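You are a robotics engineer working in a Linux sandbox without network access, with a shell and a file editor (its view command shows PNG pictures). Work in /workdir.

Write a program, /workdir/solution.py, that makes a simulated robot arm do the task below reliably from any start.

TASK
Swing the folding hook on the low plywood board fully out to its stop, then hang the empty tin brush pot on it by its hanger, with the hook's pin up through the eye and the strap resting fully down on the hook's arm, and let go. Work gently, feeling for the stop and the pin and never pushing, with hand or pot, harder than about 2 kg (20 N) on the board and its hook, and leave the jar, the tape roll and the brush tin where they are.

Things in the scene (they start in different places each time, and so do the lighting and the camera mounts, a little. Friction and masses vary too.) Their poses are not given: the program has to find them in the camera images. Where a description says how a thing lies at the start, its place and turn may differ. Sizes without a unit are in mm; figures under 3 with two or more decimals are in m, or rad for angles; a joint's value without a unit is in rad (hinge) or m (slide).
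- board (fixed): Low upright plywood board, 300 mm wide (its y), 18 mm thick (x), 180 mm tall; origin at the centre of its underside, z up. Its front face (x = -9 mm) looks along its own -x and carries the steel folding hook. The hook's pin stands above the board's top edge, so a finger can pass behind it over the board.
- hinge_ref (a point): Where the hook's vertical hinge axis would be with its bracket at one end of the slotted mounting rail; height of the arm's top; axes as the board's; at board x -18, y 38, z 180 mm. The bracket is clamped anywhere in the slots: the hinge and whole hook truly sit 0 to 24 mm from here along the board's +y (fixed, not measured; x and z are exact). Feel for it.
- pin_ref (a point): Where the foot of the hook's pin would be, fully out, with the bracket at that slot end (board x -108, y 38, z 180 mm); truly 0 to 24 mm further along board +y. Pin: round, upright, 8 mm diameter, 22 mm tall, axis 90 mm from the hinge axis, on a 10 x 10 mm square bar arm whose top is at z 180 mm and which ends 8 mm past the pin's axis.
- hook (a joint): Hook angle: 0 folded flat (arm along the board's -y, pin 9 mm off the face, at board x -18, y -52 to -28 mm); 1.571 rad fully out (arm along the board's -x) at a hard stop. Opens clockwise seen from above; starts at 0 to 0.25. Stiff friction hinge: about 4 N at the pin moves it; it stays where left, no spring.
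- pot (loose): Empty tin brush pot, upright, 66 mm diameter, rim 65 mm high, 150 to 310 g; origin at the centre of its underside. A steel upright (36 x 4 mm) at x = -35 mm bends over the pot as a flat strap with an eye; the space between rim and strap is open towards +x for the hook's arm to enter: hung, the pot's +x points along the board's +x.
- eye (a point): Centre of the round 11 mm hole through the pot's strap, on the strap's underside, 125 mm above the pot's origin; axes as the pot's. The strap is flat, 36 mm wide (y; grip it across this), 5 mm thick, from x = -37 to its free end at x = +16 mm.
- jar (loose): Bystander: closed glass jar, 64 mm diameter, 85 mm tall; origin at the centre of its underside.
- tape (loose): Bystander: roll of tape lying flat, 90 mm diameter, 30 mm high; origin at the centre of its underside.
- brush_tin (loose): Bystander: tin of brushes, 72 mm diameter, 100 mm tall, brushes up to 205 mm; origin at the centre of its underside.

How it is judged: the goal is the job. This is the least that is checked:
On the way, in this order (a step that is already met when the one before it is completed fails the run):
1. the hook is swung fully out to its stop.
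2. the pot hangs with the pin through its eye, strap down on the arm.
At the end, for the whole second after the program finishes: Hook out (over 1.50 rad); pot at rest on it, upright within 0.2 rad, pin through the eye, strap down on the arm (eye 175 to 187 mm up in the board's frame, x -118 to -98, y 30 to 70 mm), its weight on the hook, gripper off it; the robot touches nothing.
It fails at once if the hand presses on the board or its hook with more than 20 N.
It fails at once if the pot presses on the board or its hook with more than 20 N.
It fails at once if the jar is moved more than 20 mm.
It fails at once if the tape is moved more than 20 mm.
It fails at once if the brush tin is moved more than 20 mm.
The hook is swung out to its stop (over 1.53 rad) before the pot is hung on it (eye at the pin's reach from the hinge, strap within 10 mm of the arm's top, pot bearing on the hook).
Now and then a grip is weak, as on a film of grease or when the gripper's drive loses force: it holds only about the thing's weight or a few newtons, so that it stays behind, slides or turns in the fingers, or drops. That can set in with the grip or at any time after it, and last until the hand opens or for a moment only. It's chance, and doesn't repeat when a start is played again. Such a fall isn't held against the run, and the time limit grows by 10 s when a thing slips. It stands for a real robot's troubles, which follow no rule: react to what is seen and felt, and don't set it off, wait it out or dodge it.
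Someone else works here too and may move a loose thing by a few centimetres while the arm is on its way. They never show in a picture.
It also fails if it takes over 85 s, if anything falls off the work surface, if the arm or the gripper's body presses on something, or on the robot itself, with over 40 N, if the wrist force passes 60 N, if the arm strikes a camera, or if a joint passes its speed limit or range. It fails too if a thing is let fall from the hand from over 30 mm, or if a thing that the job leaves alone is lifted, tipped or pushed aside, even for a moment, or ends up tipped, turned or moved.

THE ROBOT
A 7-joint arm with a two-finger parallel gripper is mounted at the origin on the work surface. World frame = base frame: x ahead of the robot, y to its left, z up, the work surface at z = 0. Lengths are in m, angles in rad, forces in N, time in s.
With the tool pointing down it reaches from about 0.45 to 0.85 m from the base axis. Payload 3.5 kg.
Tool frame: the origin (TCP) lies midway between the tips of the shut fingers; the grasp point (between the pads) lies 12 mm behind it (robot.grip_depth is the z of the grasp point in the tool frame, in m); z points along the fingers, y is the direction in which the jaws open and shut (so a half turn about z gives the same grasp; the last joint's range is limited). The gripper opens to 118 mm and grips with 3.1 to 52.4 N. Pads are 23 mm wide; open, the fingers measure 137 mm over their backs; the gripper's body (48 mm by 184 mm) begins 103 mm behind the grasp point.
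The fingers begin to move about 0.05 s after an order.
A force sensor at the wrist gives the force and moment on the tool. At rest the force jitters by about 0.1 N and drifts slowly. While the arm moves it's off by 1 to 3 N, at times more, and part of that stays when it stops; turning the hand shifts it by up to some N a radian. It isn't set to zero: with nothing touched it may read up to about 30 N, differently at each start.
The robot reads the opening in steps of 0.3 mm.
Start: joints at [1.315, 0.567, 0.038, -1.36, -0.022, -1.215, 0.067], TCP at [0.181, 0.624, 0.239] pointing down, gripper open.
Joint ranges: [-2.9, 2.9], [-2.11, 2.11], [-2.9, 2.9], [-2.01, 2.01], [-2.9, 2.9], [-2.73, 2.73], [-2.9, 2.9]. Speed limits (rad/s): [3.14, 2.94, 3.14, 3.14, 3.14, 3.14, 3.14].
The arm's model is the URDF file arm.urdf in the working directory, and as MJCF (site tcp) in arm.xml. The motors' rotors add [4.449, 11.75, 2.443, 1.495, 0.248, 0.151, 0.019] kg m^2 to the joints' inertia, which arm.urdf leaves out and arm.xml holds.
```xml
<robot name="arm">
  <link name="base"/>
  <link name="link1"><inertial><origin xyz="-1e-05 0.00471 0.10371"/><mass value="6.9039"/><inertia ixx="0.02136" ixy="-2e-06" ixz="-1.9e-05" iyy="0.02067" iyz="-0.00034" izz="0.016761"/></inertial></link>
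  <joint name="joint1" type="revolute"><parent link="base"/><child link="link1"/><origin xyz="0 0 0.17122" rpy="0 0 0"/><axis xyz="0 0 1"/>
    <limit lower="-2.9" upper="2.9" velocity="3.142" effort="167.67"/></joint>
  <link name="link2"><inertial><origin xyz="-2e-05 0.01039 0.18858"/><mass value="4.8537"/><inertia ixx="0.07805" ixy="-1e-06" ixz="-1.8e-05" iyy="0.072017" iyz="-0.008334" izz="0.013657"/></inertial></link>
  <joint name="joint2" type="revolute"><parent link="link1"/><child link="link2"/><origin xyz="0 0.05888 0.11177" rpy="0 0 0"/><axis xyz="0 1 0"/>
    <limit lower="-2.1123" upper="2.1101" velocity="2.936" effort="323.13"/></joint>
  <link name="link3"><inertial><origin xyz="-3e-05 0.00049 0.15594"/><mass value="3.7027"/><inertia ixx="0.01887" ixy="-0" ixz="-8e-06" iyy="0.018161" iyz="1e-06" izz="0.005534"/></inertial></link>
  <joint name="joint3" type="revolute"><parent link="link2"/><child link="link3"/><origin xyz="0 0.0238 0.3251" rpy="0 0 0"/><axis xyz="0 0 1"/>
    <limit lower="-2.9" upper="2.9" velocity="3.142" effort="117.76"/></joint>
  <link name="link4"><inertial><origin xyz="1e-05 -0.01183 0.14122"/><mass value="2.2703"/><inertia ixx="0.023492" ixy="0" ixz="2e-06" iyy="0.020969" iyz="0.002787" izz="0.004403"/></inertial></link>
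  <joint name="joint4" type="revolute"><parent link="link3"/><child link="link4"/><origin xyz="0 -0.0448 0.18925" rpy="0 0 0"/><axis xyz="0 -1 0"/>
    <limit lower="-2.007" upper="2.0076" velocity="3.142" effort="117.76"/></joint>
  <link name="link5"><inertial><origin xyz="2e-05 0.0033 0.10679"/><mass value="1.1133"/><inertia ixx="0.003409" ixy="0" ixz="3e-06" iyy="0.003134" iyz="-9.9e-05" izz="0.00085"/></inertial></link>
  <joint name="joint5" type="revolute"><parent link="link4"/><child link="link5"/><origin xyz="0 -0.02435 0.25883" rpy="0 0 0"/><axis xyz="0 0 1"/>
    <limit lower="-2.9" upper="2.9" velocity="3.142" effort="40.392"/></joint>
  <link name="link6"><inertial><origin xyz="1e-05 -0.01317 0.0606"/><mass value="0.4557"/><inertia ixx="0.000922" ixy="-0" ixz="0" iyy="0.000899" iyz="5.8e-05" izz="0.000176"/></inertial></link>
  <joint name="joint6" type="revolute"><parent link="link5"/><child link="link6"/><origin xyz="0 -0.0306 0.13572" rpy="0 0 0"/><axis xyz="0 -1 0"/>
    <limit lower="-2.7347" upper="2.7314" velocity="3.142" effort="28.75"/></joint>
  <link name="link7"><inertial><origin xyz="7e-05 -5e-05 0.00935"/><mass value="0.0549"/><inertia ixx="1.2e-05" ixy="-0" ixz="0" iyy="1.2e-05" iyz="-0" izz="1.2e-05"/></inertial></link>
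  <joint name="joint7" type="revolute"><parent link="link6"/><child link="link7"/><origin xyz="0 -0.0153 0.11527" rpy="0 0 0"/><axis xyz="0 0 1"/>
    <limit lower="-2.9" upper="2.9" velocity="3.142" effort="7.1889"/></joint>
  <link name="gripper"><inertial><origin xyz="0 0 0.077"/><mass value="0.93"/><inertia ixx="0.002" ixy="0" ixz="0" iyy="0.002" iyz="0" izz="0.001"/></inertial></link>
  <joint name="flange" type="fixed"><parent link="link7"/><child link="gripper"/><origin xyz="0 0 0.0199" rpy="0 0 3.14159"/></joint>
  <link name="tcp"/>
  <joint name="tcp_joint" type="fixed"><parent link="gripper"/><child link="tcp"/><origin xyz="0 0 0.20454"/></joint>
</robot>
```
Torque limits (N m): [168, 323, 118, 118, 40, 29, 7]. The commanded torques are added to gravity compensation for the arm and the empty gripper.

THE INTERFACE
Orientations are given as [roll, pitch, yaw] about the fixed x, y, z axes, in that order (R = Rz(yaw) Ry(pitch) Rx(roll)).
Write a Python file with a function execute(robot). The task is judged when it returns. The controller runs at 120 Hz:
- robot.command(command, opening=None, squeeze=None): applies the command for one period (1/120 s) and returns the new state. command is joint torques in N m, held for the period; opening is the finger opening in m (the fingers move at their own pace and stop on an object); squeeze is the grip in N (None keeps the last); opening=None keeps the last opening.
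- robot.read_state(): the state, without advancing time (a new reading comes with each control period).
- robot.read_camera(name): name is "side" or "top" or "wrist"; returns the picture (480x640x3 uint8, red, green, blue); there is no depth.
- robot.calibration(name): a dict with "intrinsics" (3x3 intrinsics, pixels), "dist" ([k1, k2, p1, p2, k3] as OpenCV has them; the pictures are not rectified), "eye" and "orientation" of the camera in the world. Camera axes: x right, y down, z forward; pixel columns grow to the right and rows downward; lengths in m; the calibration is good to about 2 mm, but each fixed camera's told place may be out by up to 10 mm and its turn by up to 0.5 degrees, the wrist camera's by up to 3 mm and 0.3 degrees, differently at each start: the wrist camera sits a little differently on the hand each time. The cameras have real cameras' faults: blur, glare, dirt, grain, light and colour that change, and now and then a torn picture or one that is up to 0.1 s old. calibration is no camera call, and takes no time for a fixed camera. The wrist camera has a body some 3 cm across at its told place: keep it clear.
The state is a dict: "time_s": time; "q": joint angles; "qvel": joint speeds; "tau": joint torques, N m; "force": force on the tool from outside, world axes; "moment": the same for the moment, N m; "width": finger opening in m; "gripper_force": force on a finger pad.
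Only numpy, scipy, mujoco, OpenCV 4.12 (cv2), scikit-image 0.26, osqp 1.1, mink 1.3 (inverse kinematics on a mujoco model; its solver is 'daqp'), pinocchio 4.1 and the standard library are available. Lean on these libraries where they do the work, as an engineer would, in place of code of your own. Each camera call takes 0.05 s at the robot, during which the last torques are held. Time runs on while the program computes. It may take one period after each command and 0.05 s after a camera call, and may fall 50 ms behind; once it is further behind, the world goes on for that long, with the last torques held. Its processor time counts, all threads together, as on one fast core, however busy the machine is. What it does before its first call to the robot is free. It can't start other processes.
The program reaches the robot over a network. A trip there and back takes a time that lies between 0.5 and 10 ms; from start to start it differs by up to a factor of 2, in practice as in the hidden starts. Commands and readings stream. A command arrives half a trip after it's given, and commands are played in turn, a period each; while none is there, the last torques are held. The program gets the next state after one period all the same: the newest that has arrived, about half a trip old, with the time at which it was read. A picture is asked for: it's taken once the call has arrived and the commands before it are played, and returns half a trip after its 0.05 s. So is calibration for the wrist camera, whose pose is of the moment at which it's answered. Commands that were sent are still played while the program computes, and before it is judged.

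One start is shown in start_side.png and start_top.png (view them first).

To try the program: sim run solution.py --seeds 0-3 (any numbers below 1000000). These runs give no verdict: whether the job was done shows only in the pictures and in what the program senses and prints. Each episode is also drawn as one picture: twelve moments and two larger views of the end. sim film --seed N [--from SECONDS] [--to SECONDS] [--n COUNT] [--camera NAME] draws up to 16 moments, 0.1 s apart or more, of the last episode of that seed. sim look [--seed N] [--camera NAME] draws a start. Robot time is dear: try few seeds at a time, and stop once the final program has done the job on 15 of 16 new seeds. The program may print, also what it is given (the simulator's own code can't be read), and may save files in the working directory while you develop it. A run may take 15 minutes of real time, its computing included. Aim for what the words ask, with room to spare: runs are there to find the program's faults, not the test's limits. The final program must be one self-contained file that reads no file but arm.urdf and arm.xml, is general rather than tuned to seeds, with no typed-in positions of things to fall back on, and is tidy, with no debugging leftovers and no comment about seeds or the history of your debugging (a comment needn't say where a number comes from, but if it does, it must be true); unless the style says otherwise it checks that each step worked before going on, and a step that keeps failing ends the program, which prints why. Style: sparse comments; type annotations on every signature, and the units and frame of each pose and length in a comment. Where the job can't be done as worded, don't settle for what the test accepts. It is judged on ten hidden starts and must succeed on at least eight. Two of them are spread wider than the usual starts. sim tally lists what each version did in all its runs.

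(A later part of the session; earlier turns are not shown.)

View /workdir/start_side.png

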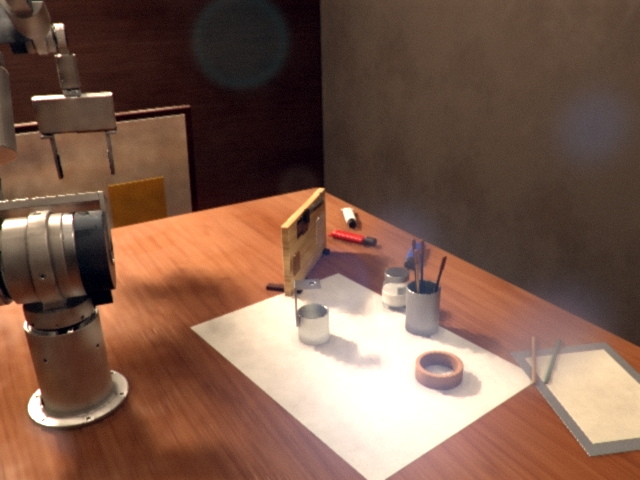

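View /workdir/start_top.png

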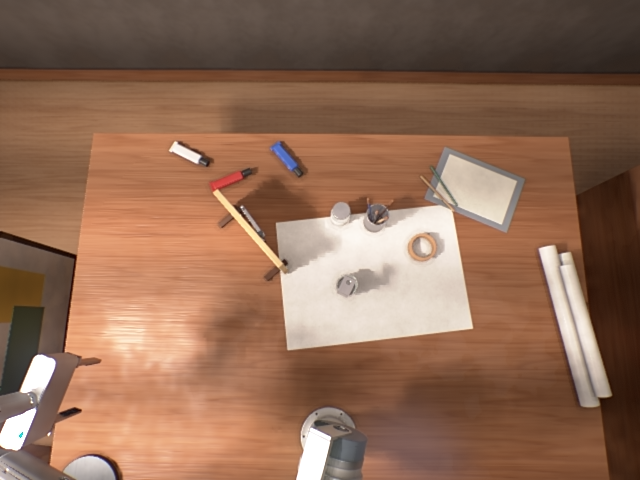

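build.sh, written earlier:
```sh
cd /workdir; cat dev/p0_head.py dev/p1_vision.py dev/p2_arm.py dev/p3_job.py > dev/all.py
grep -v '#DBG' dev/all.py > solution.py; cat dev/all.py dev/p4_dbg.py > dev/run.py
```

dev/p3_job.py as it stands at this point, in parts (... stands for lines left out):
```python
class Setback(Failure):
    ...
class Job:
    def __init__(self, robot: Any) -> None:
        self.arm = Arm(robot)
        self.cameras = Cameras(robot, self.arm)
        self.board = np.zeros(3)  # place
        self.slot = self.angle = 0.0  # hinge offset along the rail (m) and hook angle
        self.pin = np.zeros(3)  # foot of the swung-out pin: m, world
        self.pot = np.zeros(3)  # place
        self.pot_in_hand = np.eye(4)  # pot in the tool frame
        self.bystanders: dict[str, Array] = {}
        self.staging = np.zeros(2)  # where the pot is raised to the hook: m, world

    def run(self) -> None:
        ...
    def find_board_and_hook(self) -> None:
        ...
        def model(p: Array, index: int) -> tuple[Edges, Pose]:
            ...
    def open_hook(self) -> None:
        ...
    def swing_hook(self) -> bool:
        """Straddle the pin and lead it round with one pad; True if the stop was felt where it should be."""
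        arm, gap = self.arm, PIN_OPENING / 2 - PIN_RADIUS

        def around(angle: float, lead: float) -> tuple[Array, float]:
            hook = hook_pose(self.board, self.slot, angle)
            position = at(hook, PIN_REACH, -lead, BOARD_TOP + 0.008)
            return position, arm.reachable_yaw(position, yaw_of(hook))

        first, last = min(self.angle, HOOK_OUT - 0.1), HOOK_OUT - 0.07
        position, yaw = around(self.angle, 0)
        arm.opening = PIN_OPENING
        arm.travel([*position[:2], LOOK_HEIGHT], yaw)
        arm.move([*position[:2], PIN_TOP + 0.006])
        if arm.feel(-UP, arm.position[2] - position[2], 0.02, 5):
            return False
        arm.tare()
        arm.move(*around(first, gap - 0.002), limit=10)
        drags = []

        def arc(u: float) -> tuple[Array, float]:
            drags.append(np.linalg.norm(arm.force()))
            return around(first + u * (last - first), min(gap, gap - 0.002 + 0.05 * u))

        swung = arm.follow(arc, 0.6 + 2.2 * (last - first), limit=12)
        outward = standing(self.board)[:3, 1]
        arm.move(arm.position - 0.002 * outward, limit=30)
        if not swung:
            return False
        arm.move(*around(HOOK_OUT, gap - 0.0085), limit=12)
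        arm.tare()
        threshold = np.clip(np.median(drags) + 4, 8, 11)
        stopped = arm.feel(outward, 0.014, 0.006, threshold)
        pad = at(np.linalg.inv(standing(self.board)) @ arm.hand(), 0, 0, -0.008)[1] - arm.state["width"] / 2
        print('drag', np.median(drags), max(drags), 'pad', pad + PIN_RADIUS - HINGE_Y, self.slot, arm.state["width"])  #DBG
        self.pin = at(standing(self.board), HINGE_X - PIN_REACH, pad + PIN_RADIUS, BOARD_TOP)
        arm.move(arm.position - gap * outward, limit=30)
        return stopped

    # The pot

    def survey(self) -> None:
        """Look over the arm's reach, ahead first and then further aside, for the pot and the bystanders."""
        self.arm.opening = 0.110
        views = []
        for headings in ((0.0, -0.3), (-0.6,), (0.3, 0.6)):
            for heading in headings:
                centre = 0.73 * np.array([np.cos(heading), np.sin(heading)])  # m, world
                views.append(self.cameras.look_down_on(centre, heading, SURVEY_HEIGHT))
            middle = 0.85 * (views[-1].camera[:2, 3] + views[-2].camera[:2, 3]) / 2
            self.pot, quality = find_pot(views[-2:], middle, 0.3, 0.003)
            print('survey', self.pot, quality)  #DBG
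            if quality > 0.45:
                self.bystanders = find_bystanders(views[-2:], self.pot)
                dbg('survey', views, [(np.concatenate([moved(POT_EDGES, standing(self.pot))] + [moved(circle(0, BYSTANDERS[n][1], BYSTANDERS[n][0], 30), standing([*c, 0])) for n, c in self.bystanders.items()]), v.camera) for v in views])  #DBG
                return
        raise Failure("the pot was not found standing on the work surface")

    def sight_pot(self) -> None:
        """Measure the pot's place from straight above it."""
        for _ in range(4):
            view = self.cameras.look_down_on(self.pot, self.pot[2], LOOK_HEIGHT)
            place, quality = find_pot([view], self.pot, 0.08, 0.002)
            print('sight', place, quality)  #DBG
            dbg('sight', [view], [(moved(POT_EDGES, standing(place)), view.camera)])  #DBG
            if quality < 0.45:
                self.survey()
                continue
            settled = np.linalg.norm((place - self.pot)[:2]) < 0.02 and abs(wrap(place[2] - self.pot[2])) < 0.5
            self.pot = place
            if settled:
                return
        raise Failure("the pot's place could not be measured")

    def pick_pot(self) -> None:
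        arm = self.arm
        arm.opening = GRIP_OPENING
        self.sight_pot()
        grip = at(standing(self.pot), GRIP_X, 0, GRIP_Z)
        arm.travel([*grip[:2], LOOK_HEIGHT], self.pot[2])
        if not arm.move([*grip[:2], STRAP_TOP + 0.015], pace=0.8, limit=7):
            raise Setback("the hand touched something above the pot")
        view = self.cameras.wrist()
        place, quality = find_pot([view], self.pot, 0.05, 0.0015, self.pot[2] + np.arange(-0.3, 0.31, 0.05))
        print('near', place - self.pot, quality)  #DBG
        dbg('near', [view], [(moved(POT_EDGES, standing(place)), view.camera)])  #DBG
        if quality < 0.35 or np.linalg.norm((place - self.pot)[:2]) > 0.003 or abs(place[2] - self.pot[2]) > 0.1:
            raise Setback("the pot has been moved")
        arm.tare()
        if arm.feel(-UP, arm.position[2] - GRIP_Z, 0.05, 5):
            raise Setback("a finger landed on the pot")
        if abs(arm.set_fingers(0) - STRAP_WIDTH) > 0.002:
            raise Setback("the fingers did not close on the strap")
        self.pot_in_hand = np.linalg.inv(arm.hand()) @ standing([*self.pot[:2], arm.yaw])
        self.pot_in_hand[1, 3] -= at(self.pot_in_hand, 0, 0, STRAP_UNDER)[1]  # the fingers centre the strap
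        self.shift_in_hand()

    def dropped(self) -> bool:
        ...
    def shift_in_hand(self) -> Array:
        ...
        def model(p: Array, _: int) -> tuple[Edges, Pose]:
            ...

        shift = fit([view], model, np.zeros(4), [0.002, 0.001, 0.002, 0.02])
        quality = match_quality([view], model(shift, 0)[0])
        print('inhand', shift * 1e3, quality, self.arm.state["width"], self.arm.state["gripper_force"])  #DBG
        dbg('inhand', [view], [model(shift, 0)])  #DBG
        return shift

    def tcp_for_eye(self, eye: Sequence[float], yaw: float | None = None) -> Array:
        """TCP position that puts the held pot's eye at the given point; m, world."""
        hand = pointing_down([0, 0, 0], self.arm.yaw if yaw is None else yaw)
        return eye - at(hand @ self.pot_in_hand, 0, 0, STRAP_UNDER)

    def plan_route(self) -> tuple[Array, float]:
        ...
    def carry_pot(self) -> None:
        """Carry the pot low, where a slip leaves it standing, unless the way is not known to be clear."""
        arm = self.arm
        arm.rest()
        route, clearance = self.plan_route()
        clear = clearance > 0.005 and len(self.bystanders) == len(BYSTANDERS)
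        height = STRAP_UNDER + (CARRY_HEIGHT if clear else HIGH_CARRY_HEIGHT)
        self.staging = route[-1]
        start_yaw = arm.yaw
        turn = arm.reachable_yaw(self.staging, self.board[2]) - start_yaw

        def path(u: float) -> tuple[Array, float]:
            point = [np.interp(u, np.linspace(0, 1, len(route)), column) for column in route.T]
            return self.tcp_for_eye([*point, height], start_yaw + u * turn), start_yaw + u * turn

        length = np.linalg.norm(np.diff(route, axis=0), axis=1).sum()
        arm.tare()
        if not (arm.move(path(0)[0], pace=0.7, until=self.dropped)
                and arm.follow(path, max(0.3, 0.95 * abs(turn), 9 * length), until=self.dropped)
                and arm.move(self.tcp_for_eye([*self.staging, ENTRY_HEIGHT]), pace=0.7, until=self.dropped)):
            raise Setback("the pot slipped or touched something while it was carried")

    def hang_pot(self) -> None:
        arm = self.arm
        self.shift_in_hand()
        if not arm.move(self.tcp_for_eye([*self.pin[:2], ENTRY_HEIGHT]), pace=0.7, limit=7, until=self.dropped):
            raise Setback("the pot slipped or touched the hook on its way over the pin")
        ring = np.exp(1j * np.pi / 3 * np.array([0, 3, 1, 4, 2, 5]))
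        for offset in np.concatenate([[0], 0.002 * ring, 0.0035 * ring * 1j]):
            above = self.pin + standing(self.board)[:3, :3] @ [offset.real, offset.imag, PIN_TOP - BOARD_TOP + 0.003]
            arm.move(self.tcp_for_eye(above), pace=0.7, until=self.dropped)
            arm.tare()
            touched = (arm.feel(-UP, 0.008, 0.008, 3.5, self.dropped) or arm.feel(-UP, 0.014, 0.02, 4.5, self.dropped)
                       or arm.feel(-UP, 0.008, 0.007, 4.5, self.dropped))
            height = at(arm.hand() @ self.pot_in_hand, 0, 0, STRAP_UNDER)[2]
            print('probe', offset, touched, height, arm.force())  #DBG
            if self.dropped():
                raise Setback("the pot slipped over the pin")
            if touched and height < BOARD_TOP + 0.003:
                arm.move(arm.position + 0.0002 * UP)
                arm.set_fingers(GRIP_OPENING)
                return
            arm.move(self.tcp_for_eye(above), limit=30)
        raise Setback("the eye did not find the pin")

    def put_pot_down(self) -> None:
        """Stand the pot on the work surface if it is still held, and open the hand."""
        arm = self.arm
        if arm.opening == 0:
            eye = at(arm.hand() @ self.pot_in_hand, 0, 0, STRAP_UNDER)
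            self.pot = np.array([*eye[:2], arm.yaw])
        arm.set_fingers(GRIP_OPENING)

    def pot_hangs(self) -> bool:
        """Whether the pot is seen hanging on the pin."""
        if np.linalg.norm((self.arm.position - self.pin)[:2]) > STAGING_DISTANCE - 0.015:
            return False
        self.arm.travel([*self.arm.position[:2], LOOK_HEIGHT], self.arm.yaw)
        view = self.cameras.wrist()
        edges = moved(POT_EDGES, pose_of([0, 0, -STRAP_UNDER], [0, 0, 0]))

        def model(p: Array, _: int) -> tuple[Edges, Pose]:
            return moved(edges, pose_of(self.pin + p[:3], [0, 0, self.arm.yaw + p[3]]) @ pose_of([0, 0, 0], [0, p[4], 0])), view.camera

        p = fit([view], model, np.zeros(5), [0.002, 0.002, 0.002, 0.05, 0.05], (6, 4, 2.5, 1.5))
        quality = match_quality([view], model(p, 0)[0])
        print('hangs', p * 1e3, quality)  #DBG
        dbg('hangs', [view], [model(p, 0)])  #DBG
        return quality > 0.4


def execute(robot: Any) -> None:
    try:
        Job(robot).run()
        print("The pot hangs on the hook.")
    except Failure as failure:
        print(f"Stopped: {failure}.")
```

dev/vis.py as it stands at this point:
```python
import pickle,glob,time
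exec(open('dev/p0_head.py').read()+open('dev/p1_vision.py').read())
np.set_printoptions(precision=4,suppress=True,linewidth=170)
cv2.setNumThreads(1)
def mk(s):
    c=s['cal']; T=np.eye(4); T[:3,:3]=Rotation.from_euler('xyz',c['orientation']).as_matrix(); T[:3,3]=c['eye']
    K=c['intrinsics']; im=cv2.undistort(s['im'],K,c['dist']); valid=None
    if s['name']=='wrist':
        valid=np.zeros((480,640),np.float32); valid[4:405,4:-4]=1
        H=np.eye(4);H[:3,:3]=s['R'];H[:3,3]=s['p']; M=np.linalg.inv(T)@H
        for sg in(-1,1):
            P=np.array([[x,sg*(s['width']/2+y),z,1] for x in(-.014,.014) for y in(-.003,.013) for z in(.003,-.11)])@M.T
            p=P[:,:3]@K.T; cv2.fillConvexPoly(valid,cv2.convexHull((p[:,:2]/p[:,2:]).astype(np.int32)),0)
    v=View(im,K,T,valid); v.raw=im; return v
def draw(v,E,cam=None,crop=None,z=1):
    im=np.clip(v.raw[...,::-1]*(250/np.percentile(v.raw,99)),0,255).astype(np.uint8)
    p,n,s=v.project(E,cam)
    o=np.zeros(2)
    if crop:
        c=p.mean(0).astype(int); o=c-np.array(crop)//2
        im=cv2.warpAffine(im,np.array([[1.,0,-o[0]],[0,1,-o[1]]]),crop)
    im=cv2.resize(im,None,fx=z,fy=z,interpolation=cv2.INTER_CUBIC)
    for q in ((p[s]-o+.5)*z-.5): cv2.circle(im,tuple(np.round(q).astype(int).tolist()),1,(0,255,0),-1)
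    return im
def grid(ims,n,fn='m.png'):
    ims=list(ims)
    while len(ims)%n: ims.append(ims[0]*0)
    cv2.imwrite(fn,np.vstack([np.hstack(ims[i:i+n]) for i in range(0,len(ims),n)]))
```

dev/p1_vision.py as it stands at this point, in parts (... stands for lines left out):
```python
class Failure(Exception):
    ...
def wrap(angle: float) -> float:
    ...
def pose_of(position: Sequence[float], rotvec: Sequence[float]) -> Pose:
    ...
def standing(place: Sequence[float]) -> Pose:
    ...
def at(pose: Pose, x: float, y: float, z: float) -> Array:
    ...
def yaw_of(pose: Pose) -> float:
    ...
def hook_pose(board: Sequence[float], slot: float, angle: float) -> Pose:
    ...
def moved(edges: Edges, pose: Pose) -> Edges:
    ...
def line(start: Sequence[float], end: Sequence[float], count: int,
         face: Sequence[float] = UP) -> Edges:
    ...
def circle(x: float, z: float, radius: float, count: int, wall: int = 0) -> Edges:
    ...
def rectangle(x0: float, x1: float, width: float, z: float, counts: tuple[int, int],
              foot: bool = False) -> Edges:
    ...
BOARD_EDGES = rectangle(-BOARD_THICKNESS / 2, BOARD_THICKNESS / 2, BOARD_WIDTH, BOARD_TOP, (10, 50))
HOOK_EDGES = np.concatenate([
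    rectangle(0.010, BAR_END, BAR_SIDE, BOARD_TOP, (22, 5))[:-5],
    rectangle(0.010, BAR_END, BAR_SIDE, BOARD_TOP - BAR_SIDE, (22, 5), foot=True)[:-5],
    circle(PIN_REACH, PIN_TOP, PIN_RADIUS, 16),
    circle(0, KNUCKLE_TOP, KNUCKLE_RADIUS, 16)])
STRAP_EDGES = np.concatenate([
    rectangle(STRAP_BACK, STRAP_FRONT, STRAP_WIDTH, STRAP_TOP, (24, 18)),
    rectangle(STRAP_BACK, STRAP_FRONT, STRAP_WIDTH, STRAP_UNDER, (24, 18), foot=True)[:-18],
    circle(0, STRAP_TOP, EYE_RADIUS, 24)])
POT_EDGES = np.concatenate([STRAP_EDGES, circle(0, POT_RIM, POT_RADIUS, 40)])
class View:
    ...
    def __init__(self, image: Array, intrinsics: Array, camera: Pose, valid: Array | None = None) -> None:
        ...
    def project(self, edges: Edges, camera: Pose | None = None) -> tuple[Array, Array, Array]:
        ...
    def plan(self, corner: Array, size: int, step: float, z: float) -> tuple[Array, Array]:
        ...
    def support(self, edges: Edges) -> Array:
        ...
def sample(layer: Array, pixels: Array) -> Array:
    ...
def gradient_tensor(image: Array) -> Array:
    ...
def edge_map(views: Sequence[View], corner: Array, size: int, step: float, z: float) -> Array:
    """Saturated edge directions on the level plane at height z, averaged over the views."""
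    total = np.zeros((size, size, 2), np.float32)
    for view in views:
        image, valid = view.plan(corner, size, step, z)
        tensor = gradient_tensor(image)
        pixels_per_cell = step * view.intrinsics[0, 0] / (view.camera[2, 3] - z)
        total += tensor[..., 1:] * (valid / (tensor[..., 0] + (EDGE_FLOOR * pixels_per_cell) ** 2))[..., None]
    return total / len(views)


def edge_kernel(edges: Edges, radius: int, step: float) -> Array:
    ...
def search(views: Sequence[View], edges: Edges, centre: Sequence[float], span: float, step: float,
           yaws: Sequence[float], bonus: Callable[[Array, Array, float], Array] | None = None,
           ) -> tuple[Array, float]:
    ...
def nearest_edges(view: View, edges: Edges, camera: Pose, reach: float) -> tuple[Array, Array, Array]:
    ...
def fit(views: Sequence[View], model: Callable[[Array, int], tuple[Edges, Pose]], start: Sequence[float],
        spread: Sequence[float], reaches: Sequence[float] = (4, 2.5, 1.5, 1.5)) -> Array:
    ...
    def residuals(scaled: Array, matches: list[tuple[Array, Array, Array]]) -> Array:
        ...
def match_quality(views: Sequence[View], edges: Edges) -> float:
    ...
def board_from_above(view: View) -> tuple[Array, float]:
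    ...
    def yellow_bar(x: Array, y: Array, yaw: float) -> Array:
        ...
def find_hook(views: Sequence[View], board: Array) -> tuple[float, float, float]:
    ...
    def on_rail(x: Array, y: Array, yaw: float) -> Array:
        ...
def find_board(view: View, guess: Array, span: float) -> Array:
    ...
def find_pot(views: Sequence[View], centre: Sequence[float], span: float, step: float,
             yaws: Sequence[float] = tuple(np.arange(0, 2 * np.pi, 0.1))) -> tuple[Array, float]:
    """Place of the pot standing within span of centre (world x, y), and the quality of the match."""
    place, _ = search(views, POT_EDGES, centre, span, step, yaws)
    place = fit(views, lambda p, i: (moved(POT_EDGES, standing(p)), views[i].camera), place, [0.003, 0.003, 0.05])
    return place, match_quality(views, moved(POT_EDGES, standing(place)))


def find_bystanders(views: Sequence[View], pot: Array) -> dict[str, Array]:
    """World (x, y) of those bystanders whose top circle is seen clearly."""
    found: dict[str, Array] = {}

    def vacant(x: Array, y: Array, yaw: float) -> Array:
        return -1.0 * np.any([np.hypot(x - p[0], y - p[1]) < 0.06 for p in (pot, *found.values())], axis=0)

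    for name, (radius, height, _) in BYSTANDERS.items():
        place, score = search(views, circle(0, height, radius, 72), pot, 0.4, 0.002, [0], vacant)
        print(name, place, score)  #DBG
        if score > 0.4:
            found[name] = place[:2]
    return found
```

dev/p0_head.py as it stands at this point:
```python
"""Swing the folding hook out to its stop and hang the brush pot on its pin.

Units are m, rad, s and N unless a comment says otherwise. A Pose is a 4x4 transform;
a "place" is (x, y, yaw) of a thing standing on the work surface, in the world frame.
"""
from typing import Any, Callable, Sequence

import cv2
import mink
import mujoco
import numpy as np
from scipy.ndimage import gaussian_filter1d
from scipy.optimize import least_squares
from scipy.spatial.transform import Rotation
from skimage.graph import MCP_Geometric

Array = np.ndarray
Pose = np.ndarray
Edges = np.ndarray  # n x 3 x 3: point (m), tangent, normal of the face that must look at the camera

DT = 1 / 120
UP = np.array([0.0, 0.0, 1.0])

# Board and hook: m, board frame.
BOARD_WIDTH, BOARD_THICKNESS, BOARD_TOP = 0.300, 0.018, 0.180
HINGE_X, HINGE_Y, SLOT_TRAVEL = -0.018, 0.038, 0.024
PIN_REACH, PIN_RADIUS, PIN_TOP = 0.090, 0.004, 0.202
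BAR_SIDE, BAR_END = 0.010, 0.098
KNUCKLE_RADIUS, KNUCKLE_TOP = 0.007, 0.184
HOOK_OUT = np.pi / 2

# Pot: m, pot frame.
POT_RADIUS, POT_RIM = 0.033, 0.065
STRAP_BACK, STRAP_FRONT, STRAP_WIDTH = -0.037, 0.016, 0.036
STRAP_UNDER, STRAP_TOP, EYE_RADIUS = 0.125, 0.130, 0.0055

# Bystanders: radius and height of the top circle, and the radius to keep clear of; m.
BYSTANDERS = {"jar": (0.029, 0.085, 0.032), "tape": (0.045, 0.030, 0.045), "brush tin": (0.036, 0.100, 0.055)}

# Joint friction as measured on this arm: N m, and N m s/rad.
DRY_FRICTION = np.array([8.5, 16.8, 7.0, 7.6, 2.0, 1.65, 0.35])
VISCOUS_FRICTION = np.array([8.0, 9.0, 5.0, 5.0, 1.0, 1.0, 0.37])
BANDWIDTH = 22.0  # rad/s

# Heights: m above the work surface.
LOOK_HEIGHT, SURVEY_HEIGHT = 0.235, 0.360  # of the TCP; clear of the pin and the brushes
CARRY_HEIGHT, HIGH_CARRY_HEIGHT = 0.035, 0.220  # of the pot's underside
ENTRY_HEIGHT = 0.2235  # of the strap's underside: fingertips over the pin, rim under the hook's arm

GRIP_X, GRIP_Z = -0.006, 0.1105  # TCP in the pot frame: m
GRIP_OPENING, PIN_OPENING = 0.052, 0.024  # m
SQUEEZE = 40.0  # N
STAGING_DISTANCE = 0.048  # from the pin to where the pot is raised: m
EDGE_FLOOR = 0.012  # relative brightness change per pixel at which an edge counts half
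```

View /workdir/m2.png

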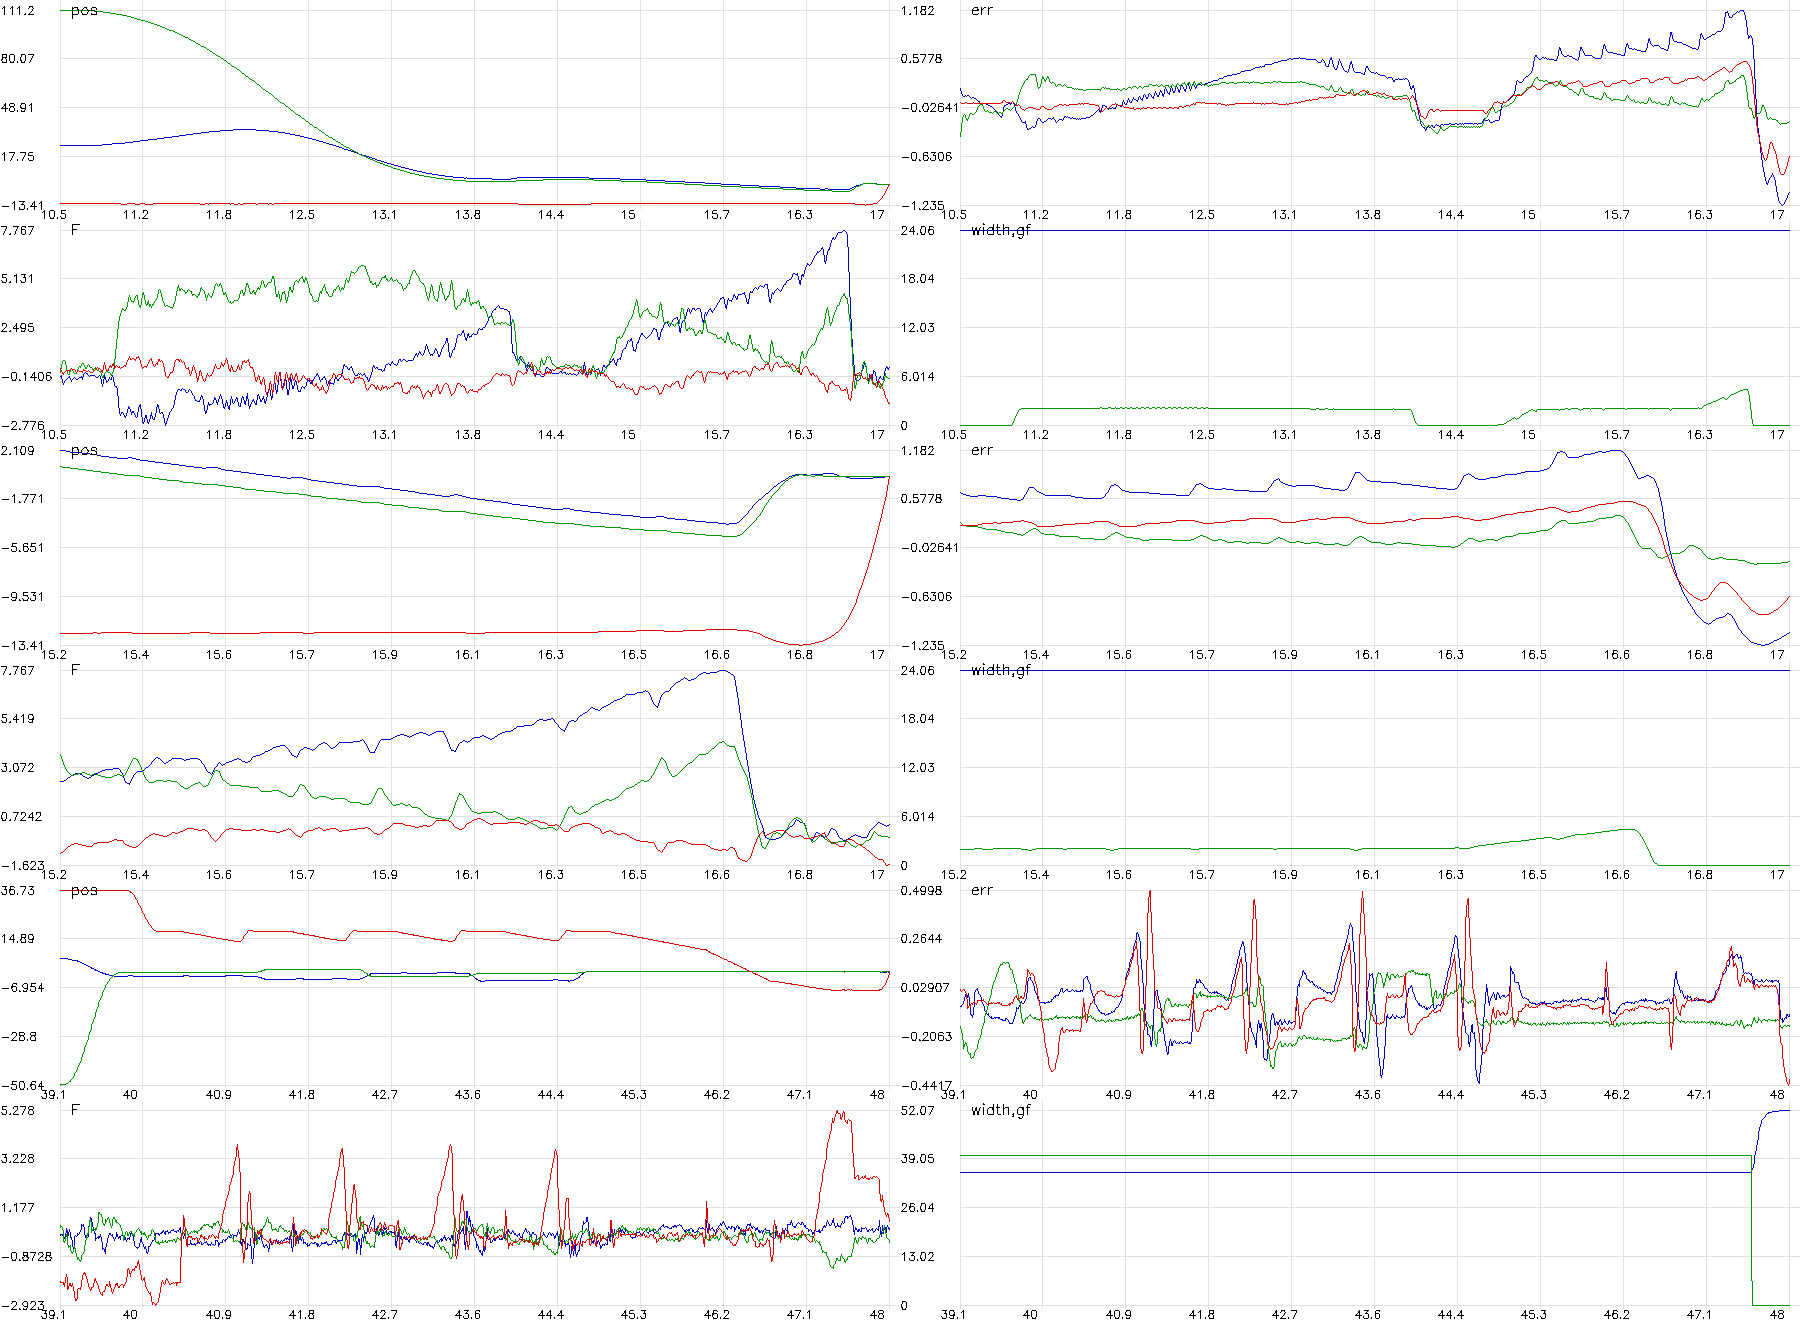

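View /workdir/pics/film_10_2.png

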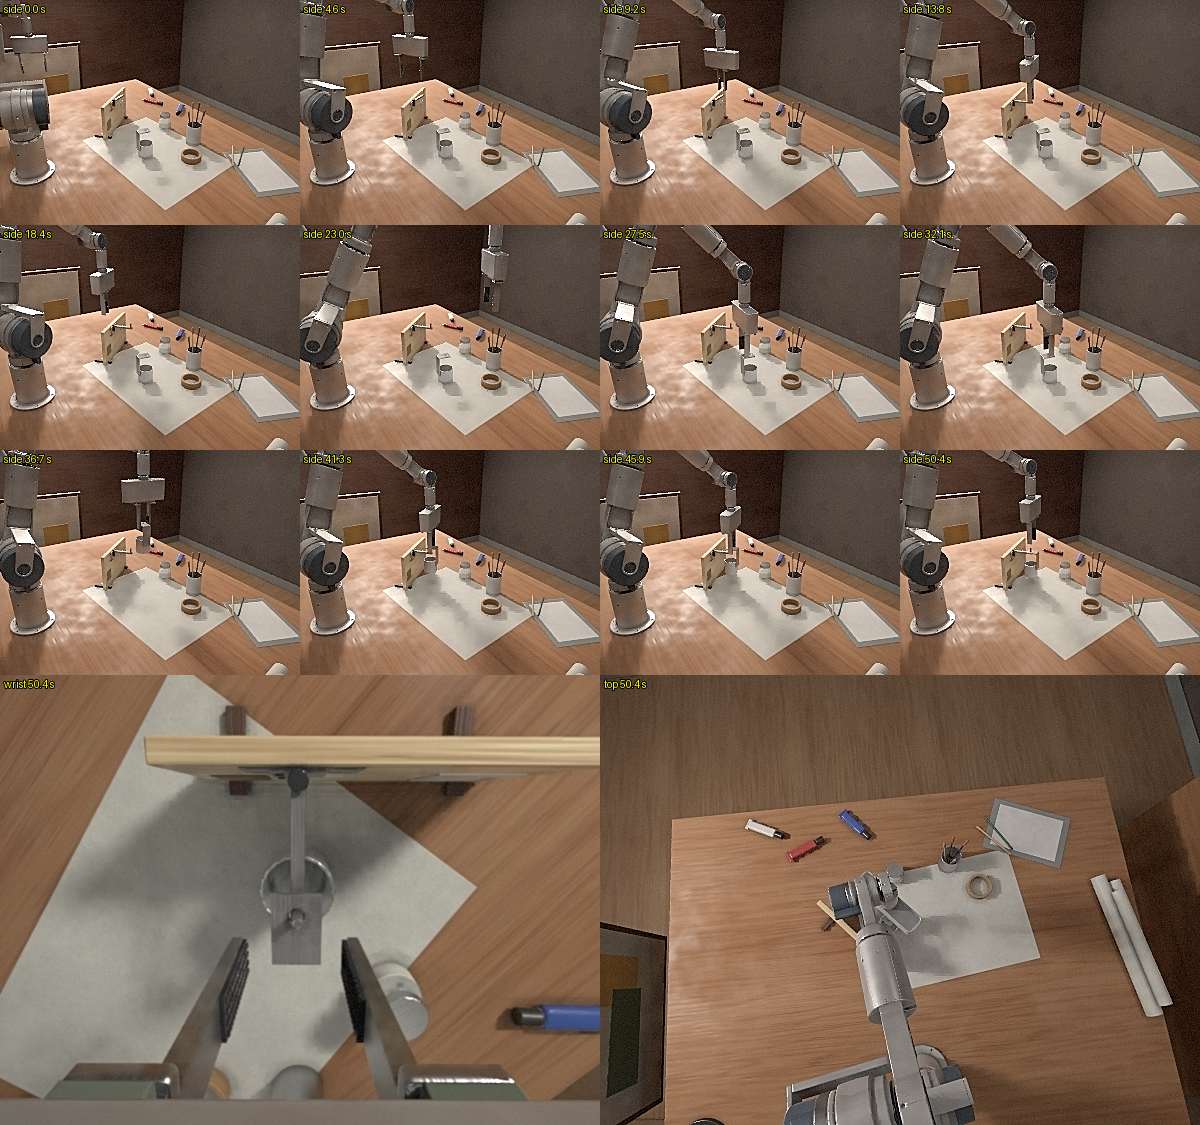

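```bash
cd /workdir; python - <<'E'
j=open('dev/p3_job.py').read()
def rep(s,a,b):
    assert s.count(a)==1,a
    return s.replace(a,b)
def between(s,a,b,new):
    i=s.index(a); k=s.index(b,i); return s[:i]+new+s[k:]
j=between(j,"        pad = at(np.linalg.inv","    # The pot\n",'''        # Hand and hook give under load, so the pin is where the pad unloads.
        arm.feel(-outward, 0.008, 0.007, 8, lambda: arm.state["gripper_force"] < 0.2)
        pad = at(np.linalg.inv(standing(self.board)) @ arm.hand(), 0, 0, -0.008)[1] - arm.state["width"] / 2
        print('drag', np.median(drags), max(drags), 'pad', pad + PIN_RADIUS - HINGE_Y, self.slot, arm.state["width"])  #DBG
        self.pin = at(standing(self.board), HINGE_X - PIN_REACH, pad + PIN_RADIUS, BOARD_TOP)
        arm.move(arm.position - gap / 2 * outward)
        return stopped

''')
j=between(j,"    def survey(","    def sight_pot",'''    def survey(self) -> None:
        """Look over the arm's reach, ahead first and then further aside, for the pot and the bystanders."""
        self.arm.opening = 0.004
        for middle in (-0.2, 0.4, -0.8):
            views = [self.cameras.look_down_on(at(standing([0, 0, heading]), 0.72, 0, 0), heading, SURVEY_HEIGHT)
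                     for heading in middle + np.array([0.22, 0, -0.22])]
            centre = at(standing([0, 0, middle]), 0.62, 0, 0)
            self.pot, quality = find_pot(views, centre, 0.3, 0.0025)
            print('survey', self.pot, quality)  #DBG
            if quality > 0.45:
                self.bystanders = find_bystanders(views, centre, self.pot)
                dbg('survey', views, [(np.concatenate([moved(POT_EDGES, standing(self.pot))] + [moved(circle(0, BYSTANDERS[n][1], BYSTANDERS[n][0], 30), standing([*c, 0])) for n, c in self.bystanders.items()]), v.camera) for v in views])  #DBG
                return
        raise Failure("the pot was not found standing on the work surface")

''')
j=between(j,"    def pick_pot(","    def tcp_for_eye",'''    def check_pot_stayed(self) -> View:
        view = self.cameras.wrist()
        place, quality = find_pot([view], self.pot, 0.05, 0.0015, self.pot[2] + np.arange(-0.3, 0.31, 0.05))
        print('near', place - self.pot, quality)  #DBG
        dbg('near', [view], [(moved(POT_EDGES, standing(place)), view.camera)])  #DBG
        if quality < 0.35 or np.linalg.norm((place - self.pot)[:2]) > 0.003:
            raise Setback("the pot has been moved")
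        return view

    def pick_pot(self) -> None:
        arm = self.arm
        arm.opening = GRIP_OPENING
        self.sight_pot()
        grip = at(standing(self.pot), GRIP_X, 0, GRIP_Z)
        arm.travel([*grip[:2], LOOK_HEIGHT], self.pot[2])
        if np.linalg.norm((grip - self.pin)[:2]) < 0.1:
            touched = arm.feel(-UP, LOOK_HEIGHT - STRAP_TOP - 0.015, 0.04, 4)
        else:
            touched = not arm.move([*grip[:2], STRAP_TOP + 0.015], pace=0.8, limit=7)
        if touched:
            raise Setback("the hand touched something above the pot")
        self.check_pot_stayed()
        arm.tare()
        if arm.feel(-UP, arm.position[2] - GRIP_Z, 0.05, 4):
            raise Setback("a finger landed on the pot")
        if abs(arm.set_fingers(0) - STRAP_WIDTH) > 0.002:
            raise Setback("the fingers did not close on the strap")
        self.pot_in_hand = np.linalg.inv(arm.hand()) @ standing([*self.pot[:2], arm.yaw])
        self.pot_in_hand[1, 3] -= at(self.pot_in_hand, 0, 0, STRAP_UNDER)[1]  # the fingers centre the strap
        self.gripped_look = self.look_in_hand(self.check_pot_stayed())

    def dropped(self) -> bool:
        return abs(self.arm.state["width"] - STRAP_WIDTH) > 0.003

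    def grip_failing(self) -> bool:
        return self.dropped() or self.arm.state["gripper_force"] < SQUEEZE / 3

    def look_in_hand(self, view: View) -> Array:
        """Pixels of the held pot's eye and of the front of its rim, which move if it slides or turns."""
        strap = self.arm.hand() @ self.pot_in_hand @ pose_of([0, 0, STRAP_UNDER], [0, 0, 0])
        edges = moved(POT_EDGES, pose_of([0, 0, -STRAP_UNDER], [0, 0, 0]))

        def model(p: Sequence[float], _: int = 0) -> tuple[Edges, Pose]:
            return moved(edges, strap @ pose_of(p[:3], [0, p[3], 0])), view.camera

        trials = [(0, 0, z, pitch) for z in np.arange(-0.016, 0.005, 0.001) for pitch in np.arange(-0.21, 0.22, 0.03)]
        start = max(trials, key=lambda p: view.support(model(p)[0]).sum())
        shift = fit([view], model, start, [0.001, 0.001, 0.002, 0.02], (3, 2, 1.5))
        marks = np.concatenate([circle(0, STRAP_TOP - STRAP_UNDER, 0, 1), circle(0, POT_RIM - STRAP_UNDER, POT_RADIUS, 1)])
        print('inhand', shift * 1e3, match_quality([view], model(shift)[0]), self.arm.state["width"], self.arm.state["gripper_force"])  #DBG
        dbg('inhand', [view], [model(shift, 0)])  #DBG
        return view.project(moved(marks, strap @ pose_of(shift[:3], [0, shift[3], 0])))[0]

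''')
j=between(j,"        length = np.linalg.norm(np.diff","def execute",'''        length = np.linalg.norm(np.diff(route, axis=0), axis=1).sum()
        arm.tare()
        carried = (arm.move(path(0)[0], pace=0.7, until=self.grip_failing)
                   and arm.follow(path, max(0.5, 0.95 * abs(turn), 9 * length), until=self.grip_failing))
        if carried:
            self.free_spot = route[-1]
        elif clear:
            self.free_spot = self.eye()[:2]
        if not (carried and arm.move(self.tcp_for_eye([*route[-1], ENTRY_HEIGHT]), pace=0.7, until=self.grip_failing)):
            raise Setback("the grip failed or the pot touched something while it was carried")

    def check_grip(self) -> None:
        eye, rim = np.linalg.norm(self.look_in_hand(self.cameras.wrist()) - self.gripped_look, axis=1)
        print('slip px', eye, rim)  #DBG
        if self.grip_failing() or eye > 2.5 or rim > 6:
            raise Setback("the pot has slipped in the fingers")

    def hang_pot(self) -> None:
        """Lower the eye onto the pin, trying nearby places if the strap lands on its top, and let go."""
        arm = self.arm
        self.check_grip()
        if not arm.move(self.tcp_for_eye([*self.pin[:2], ENTRY_HEIGHT]), pace=0.8, limit=7, until=self.dropped):
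            raise Setback("the pot dropped or touched the hook on its way over the pin")
        ring = np.exp(1j * np.pi / 3 * np.array([0, 3, 1, 4, 2, 5]))
        for count, offset in enumerate([0j, *0.002 * ring, *0.0035j * ring]):
            above = self.pin + standing(self.board)[:3, :3] @ [offset.real, offset.imag, PIN_TOP - BOARD_TOP + 0.003]
            if not arm.move(self.tcp_for_eye(above), pace=0.6, limit=7, until=self.dropped):
                raise Setback("the pot dropped or touched the pin too soon")
            if count % 3 == 1:
                self.check_grip()
            arm.tare()
            on_top = arm.feel(-UP, 0.009, 0.010, 2.5, self.dropped)
            print('probe', offset, on_top, self.eye()[2], arm.force())  #DBG
            if not on_top:
                seated = arm.feel(-UP, 0.013, 0.02, 5, self.dropped) or arm.feel(-UP, 0.008, 0.008, 4, self.dropped)
                print('seat', seated, self.eye()[2], arm.force() @ standing(self.board)[:3, :3])  #DBG
                if not seated:
                    print("The hook's arm was not felt under the strap.")
                arm.set_fingers(GRIP_OPENING)
                return
            arm.move(self.tcp_for_eye(above))
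        raise Setback("the eye did not find the pin")

    def put_pot_down(self) -> None:
        """Stand the pot on a free spot of the work surface if it is still held, and open the hand."""
        arm = self.arm
        if arm.opening == 0 and not self.dropped() and self.eye()[2] > STRAP_UNDER + 0.001:
            if np.linalg.norm(self.eye()[:2] - self.free_spot) > 0.003:
                height = max(self.eye()[2], ENTRY_HEIGHT)
                for point in (self.eye()[:2], self.free_spot):
                    if not arm.move(self.tcp_for_eye([*point, height]), pace=0.6, limit=8, until=self.dropped):
                        break
            if not self.dropped():
                arm.move(self.tcp_for_eye([*self.eye()[:2], min(self.eye()[2], STRAP_UNDER + 0.02)]),
                         pace=0.8, limit=8, until=self.dropped)
                arm.tare()
                arm.feel(-UP, self.eye()[2] - STRAP_UNDER + 0.003, 0.025, 2.5, self.dropped)
        if arm.opening == 0:
            self.pot = np.array([*self.eye()[:2], arm.yaw])
        arm.set_fingers(GRIP_OPENING)

    def pot_hangs(self) -> bool:
        """Withdraw the hand, if it is by the pin, and see whether the pot hangs there."""
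        if np.linalg.norm((self.arm.position - self.pin)[:2]) > 0.03:
            return False
        self.arm.travel([*self.arm.position[:2], LOOK_HEIGHT], self.arm.yaw)
        view = self.cameras.wrist()
        edges = moved(POT_EDGES, pose_of([0, 0, -STRAP_UNDER], [0, 0, 0]))

        def model(p: Array, _: int = 0) -> tuple[Edges, Pose]:
            return moved(edges, pose_of(self.pin + p[:3], [0, 0, p[3]]) @ pose_of([0, 0, 0], [*p[4:], 0])), view.camera

        place, _ = search([view], moved(edges, pose_of(BOARD_TOP * UP, [0, 0, 0])), self.pin, 0.005, 0.001,
                          self.arm.yaw + np.arange(-0.6, 0.61, 0.04))
        p = fit([view], model, [*(place - self.pin)[:2], 0, place[2], 0, 0], [0.002] * 3 + [0.05] * 3, (6, 4, 2.5, 1.5))
        quality = match_quality([view], model(p)[0])
        print('hangs', p * 1e3, quality)  #DBG
        dbg('hangs', [view], [model(p, 0)])  #DBG
        return quality > 0.4 and np.linalg.norm(p[:2]) < 0.006 and abs(p[2]) < 0.007


''')
j=rep(j,"        self.staging = route[-1]\n","        self.free_spot = route[0]\n")
j=rep(j,"reachable_yaw(self.staging,","reachable_yaw(route[-1],")
j=rep(j,"        self.staging = np.zeros(2)  # where the pot is raised to the hook: m, world\n","        self.gripped_look = np.zeros((2, 2))  # look_in_hand() just after gripping\n        self.free_spot = np.zeros(2)  # where the held pot can be stood down: m, world\n")
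j=rep(j,"    def tcp_for_eye",'''    def eye(self) -> Array:
        """Where the held pot's eye is, unless it has slipped: m, world."""
        return at(self.arm.hand() @ self.pot_in_hand, 0, 0, STRAP_UNDER)

    def tcp_for_eye''')
open('dev/p3_job.py','w').write(j)
v=open('dev/p1_vision.py').read()
v=rep(v,"    total = np.zeros((size, size, 2), np.float32)\n","    total, count = np.zeros((size, size, 2), np.float32), np.zeros((size, size, 1), np.float32)\n")
v=rep(v,"    return total / len(views)","        count[valid] += 1\n    return total / np.maximum(count, min(2, len(views)))")
v=rep(v,"views: Sequence[View], pot: Array) -> dict","views: Sequence[View], centre: Array, pot: Array) -> dict")
v=rep(v,"72), pot, 0.4,","72), centre, 0.34,")
open('dev/p1_vision.py','w').write(v)
h=open('dev/p0_head.py').read()
h=rep(h,'{"jar": (0.029, 0.085, 0.032), "tape": (0.045, 0.030, 0.045),','{"tape": (0.045, 0.030, 0.045), "jar": (0.029, 0.085, 0.032),')
h=rep(h,"STAGING_DISTANCE = 0.048","STAGING_DISTANCE = 0.054")
open('dev/p0_head.py','w').write(h)
E
sh dev/build.sh; sim run dev/run.py --seeds 1,5,11,12 | tee out1.txt
```

```text
seed 1: ran (42.93 s, 3.37 s of it while the program computed)
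  peaks (forces smoothed over 0.04 s; joint_speed as a share of its limit): {'wrist_N': 10.26, 'joint_speed': 0.77}
  printed:
    [0.9] top [0.56  0.208 2.73 ] 1.3455278873443604
    [8.0] hook 0.6777306199073792 0.005544035040696421 0.10000000000000009 (-0.0006121128996394322+0.003330186640741927j)
    [8.0] fit [ 0.5669  0.1912  2.7188  0.0078  0.1009 -0.0007  0.0002 -0.0026 -0.0011 -0.0012 -0.0001]
    [18.0] drag 4.721677209512807 5.9183737605588265 pad 0.008118163886653311 0.007810669478304346 0.024055
    [20.5] out True 0.008084780291709516 1.5708718372190225 [ 0.     -0.0266  0.    ]
    [25.6] survey [ 0.533  -0.1953  5.492 ] 0.6282122406124109
    [25.6] tape [ 0.6316 -0.3232  0.    ] 0.8627140522003174
    [25.6] jar [ 0.7156 -0.0132  0.    ] 0.7580906748771667
    [25.7] brush tin [ 0.7016 -0.1752  0.    ] 0.5603492259979248
    [27.4] sight [ 0.5342 -0.1953  5.5025] 0.7750231662432185
    [29.4] near [-0.0005  0.0004  0.0077] 0.8306484708795864
    [31.0] near [-0.0004  0.0007  0.0206] 0.824485660258732
    [31.1] inhand [-0.9638 -0.3359 -0.4368 44.8301] 0.8228212570874051 0.035375 39.99908119440079
    [31.3] route [ 0.5342 -0.1953] [0.6302 0.0507] 83 0.08066611147901914 0.02845647444926417 0.02845647444926417
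    [36.5] inhand [-1.0501 -0.0972 -1.4496 44.3098] 0.7515914158495078 0.035375 39.99891132116318
    [36.5] slip px 0.8714188870475851 0.42592778101459833
    [38.8] probe 0j False 0.195823069599722 [0.1776 0.0844 0.4615]
    [40.0] seat True 0.17881189145018575 [-0.3193  0.5422  4.0551]
    [41.6] hangs [  -0.1968    0.7683    1.6184 2715.7713    3.5272  -10.2077] 0.6399458877738502
    [41.6] The pot hangs on the hook.
    [41.6] saved 217076562
seed 5: stopped at 37.57 s: joint 4 passed its speed limit (37.57 s, 3.27 s of it while the program computed)
  peaks (forces smoothed over 0.04 s; joint_speed as a share of its limit): {'wrist_N': 21.28, 'joint_speed': 1.14}
  printed:
    [1.0] top [0.644 0.164 2.38 ] 1.1684062480926514
    [7.9] hook 0.7158481478691101 0.002698222785276025 0.06999999999999995 (0.0025592147515267243-0.0010601940835150779j)
    [7.9] fit [ 0.6473  0.1664  2.3883  0.0031  0.0931  0.      0.0004 -0.0007  0.     -0.0004 -0.0001]
    [17.9] drag 4.356145772093687 5.446607647096864 pad 0.0034374047804919053 0.0030672929478382602 0.024055
    [20.4] out True 0.003052169581198431 1.5718697424657886 [ 0.0001 -0.2886  0.    ]
    [25.2] survey [ 0.5763 -0.1038  6.0534] 0.5810911674651548
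    [25.2] tape [ 0.6176 -0.3392  0.    ] 0.8486175537109375
    [25.2] jar [ 0.6976 -0.0252  0.    ] 0.6793975830078125
    [25.3] brush tin [ 0.6896 -0.1652  0.    ] 0.5141774415969849
    [27.1] sight [ 0.576  -0.1038  6.0627] 0.7134631423048294
    [29.1] near [-0.0002  0.0002 -0.0004] 0.7146123701703901
    [30.8] near [ 0.0013  0.001  -0.0754] 0.5927227871033026
    [30.9] inhand [-0.4051  0.4741 -0.5025 17.0972] 0.7690275431865271 0.035375 39.99860197305679
    [31.1] route [ 0.576  -0.1038] [0.753  0.0492] 218 0.04112427340530511 0.0006370549412868867 0.027724674723577036
seed 11: ran (43.16 s, 4.29 s of it while the program computed)
  peaks (forces smoothed over 0.04 s; joint_speed as a share of its limit): {'wrist_N': 9.65, 'joint_speed': 0.76}
  printed:
    [0.9] top [0.468 0.224 2.275] 1.0460715293884277
    [8.0] hook 0.7758181691169739 0.005241282736589326 0.235 (-0.0016844416692669195-0.001961981834841607j)
    [8.0] fit [ 0.4772  0.2231  2.2644  0.0036  0.2298  0.0016  0.0006 -0.003  -0.0003 -0.0045 -0.0011]
    [18.0] drag 4.8558277157481315 6.211782404550113 pad 0.00443297973690477 0.003645034778228468 0.024055
    [20.7] out True 0.0034786509678595484 1.5806823867216235 [ 0.0044 -0.0646 -0.    ]
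    [26.2] survey [ 0.5421 -0.2478  5.4629] 0.6886669767748347
    [26.2] tape [ 0.5836 -0.3512  0.    ] 0.8319193720817566
    [26.3] jar [ 0.6476 -0.0232  0.    ] 0.7120559215545654
    [26.3] brush tin [ 0.7236 -0.1152  0.    ] 0.5724007487297058
    [27.9] sight [ 0.5433 -0.2482  5.4527] 0.8102058971032265
    [29.9] near [-0.0003  0.0002 -0.001 ] 0.7905045661372336
    [31.5] near [-0.0002  0.0005  0.0231] 0.7760871865796701
    [31.6] inhand [-0.9804 -0.1501 -1.1944 42.708 ] 0.7875755696047066 0.035375 39.998997151851654
    [31.8] route [ 0.5433 -0.2482] [0.5196 0.0578] 103 0.032503938771187124 0.027422617901078215 0.027422617901078215
    [36.7] inhand [ 0.6919 -0.2109  2.1482  6.661 ] 0.6951712156406981 0.035375 40.000049471855164
    [36.7] slip px 0.17263291554890348 4.755888114971249
    [39.0] probe 0j False 0.19585365657278808 [0.1475 0.3546 0.1685]
    [40.2] seat True 0.17876764189848587 [-0.6198  0.3155  4.1224]
    [41.9] hangs [  -0.3571    0.4705    1.4609 2266.8031    1.1694   -9.1163] 0.6271698256291292
    [41.9] The pot hangs on the hook.
    [41.9] saved 217076561
seed 12: ran (43.69 s, 2.99 s of it while the program computed)
  peaks (forces smoothed over 0.04 s; joint_speed as a share of its limit): {'wrist_N': 8.97, 'joint_speed': 0.75}
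  printed:
    [0.9] top [0.632 0.34  2.345] 1.468838095664978
    [7.2] hook 0.7462118864059448 0.00774323838134418 0.05499999999999994 (0.001593122318512393+0.0005426722498492826j)
    [7.2] fit [ 0.6281  0.3348  2.3389  0.0082  0.0543 -0.0008  0.0003 -0.0005  0.0004  0.0019  0.0005]
    [17.5] drag 4.479604231103564 5.830504802320285 pad 0.009410780164396011 0.008242773275937216 0.024055
    [20.1] out True 0.008418617084120394 1.5736700042747167 [ 0.0004 -0.7335 -0.    ]
    [25.5] survey [ 0.5955 -0.2046  0.679 ] 0.6234008934212804
    [25.5] tape [ 0.5856 -0.3332  0.    ] 0.8679725527763367
    [25.5] jar [ 0.6616 -0.0012  0.    ] 0.7776068449020386
    [25.5] brush tin [ 0.6856 -0.1592  0.    ] 0.5716220140457153
    [27.2] sight [ 0.5967 -0.2045  0.6783] 0.6756260291348994
    [29.2] near [-0.0009 -0.0002  0.0078] 0.7283146125457021
    [30.9] near [-0.0017 -0.0013 -0.0083] 0.771811955378515
    [30.9] inhand [ 0.0983  0.4033  3.0357 13.529 ] 0.7246494147057791 0.035375 40.00000834465027
    [31.1] route [ 0.5967 -0.2045] [0.6447 0.1735] 134 0.011786713542357073 0.011786713542357073 0.028190756181026434
    [37.2] inhand [-0.1099  0.1602  3.2625 11.2976] 0.7931383095731938 0.035375 40.000110268592834
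    [37.2] slip px 0.8454816018080624 0.45792330175836615
    [39.5] probe 0j False 0.19588102238997862 [ 0.2858 -0.0974  0.1603]
    [40.7] seat True 0.17882003802594298 [-0.886   0.3762  4.0723]
    [42.4] hangs [   0.5409   -0.5715    0.6682 2340.1343    0.6222   -6.4575] 0.7086997020268844
    [42.4] The pot hangs on the hook.
    [42.4] saved 217076561
seed 1 drawn, picture: /workdir/pics/film_14_1.png
seed 5 drawn, picture: /workdir/pics/film_14_5.png
seed 11 drawn, picture: /workdir/pics/film_14_11.png
seed 12 drawn, picture: /workdir/pics/film_14_12.png
4 run
```

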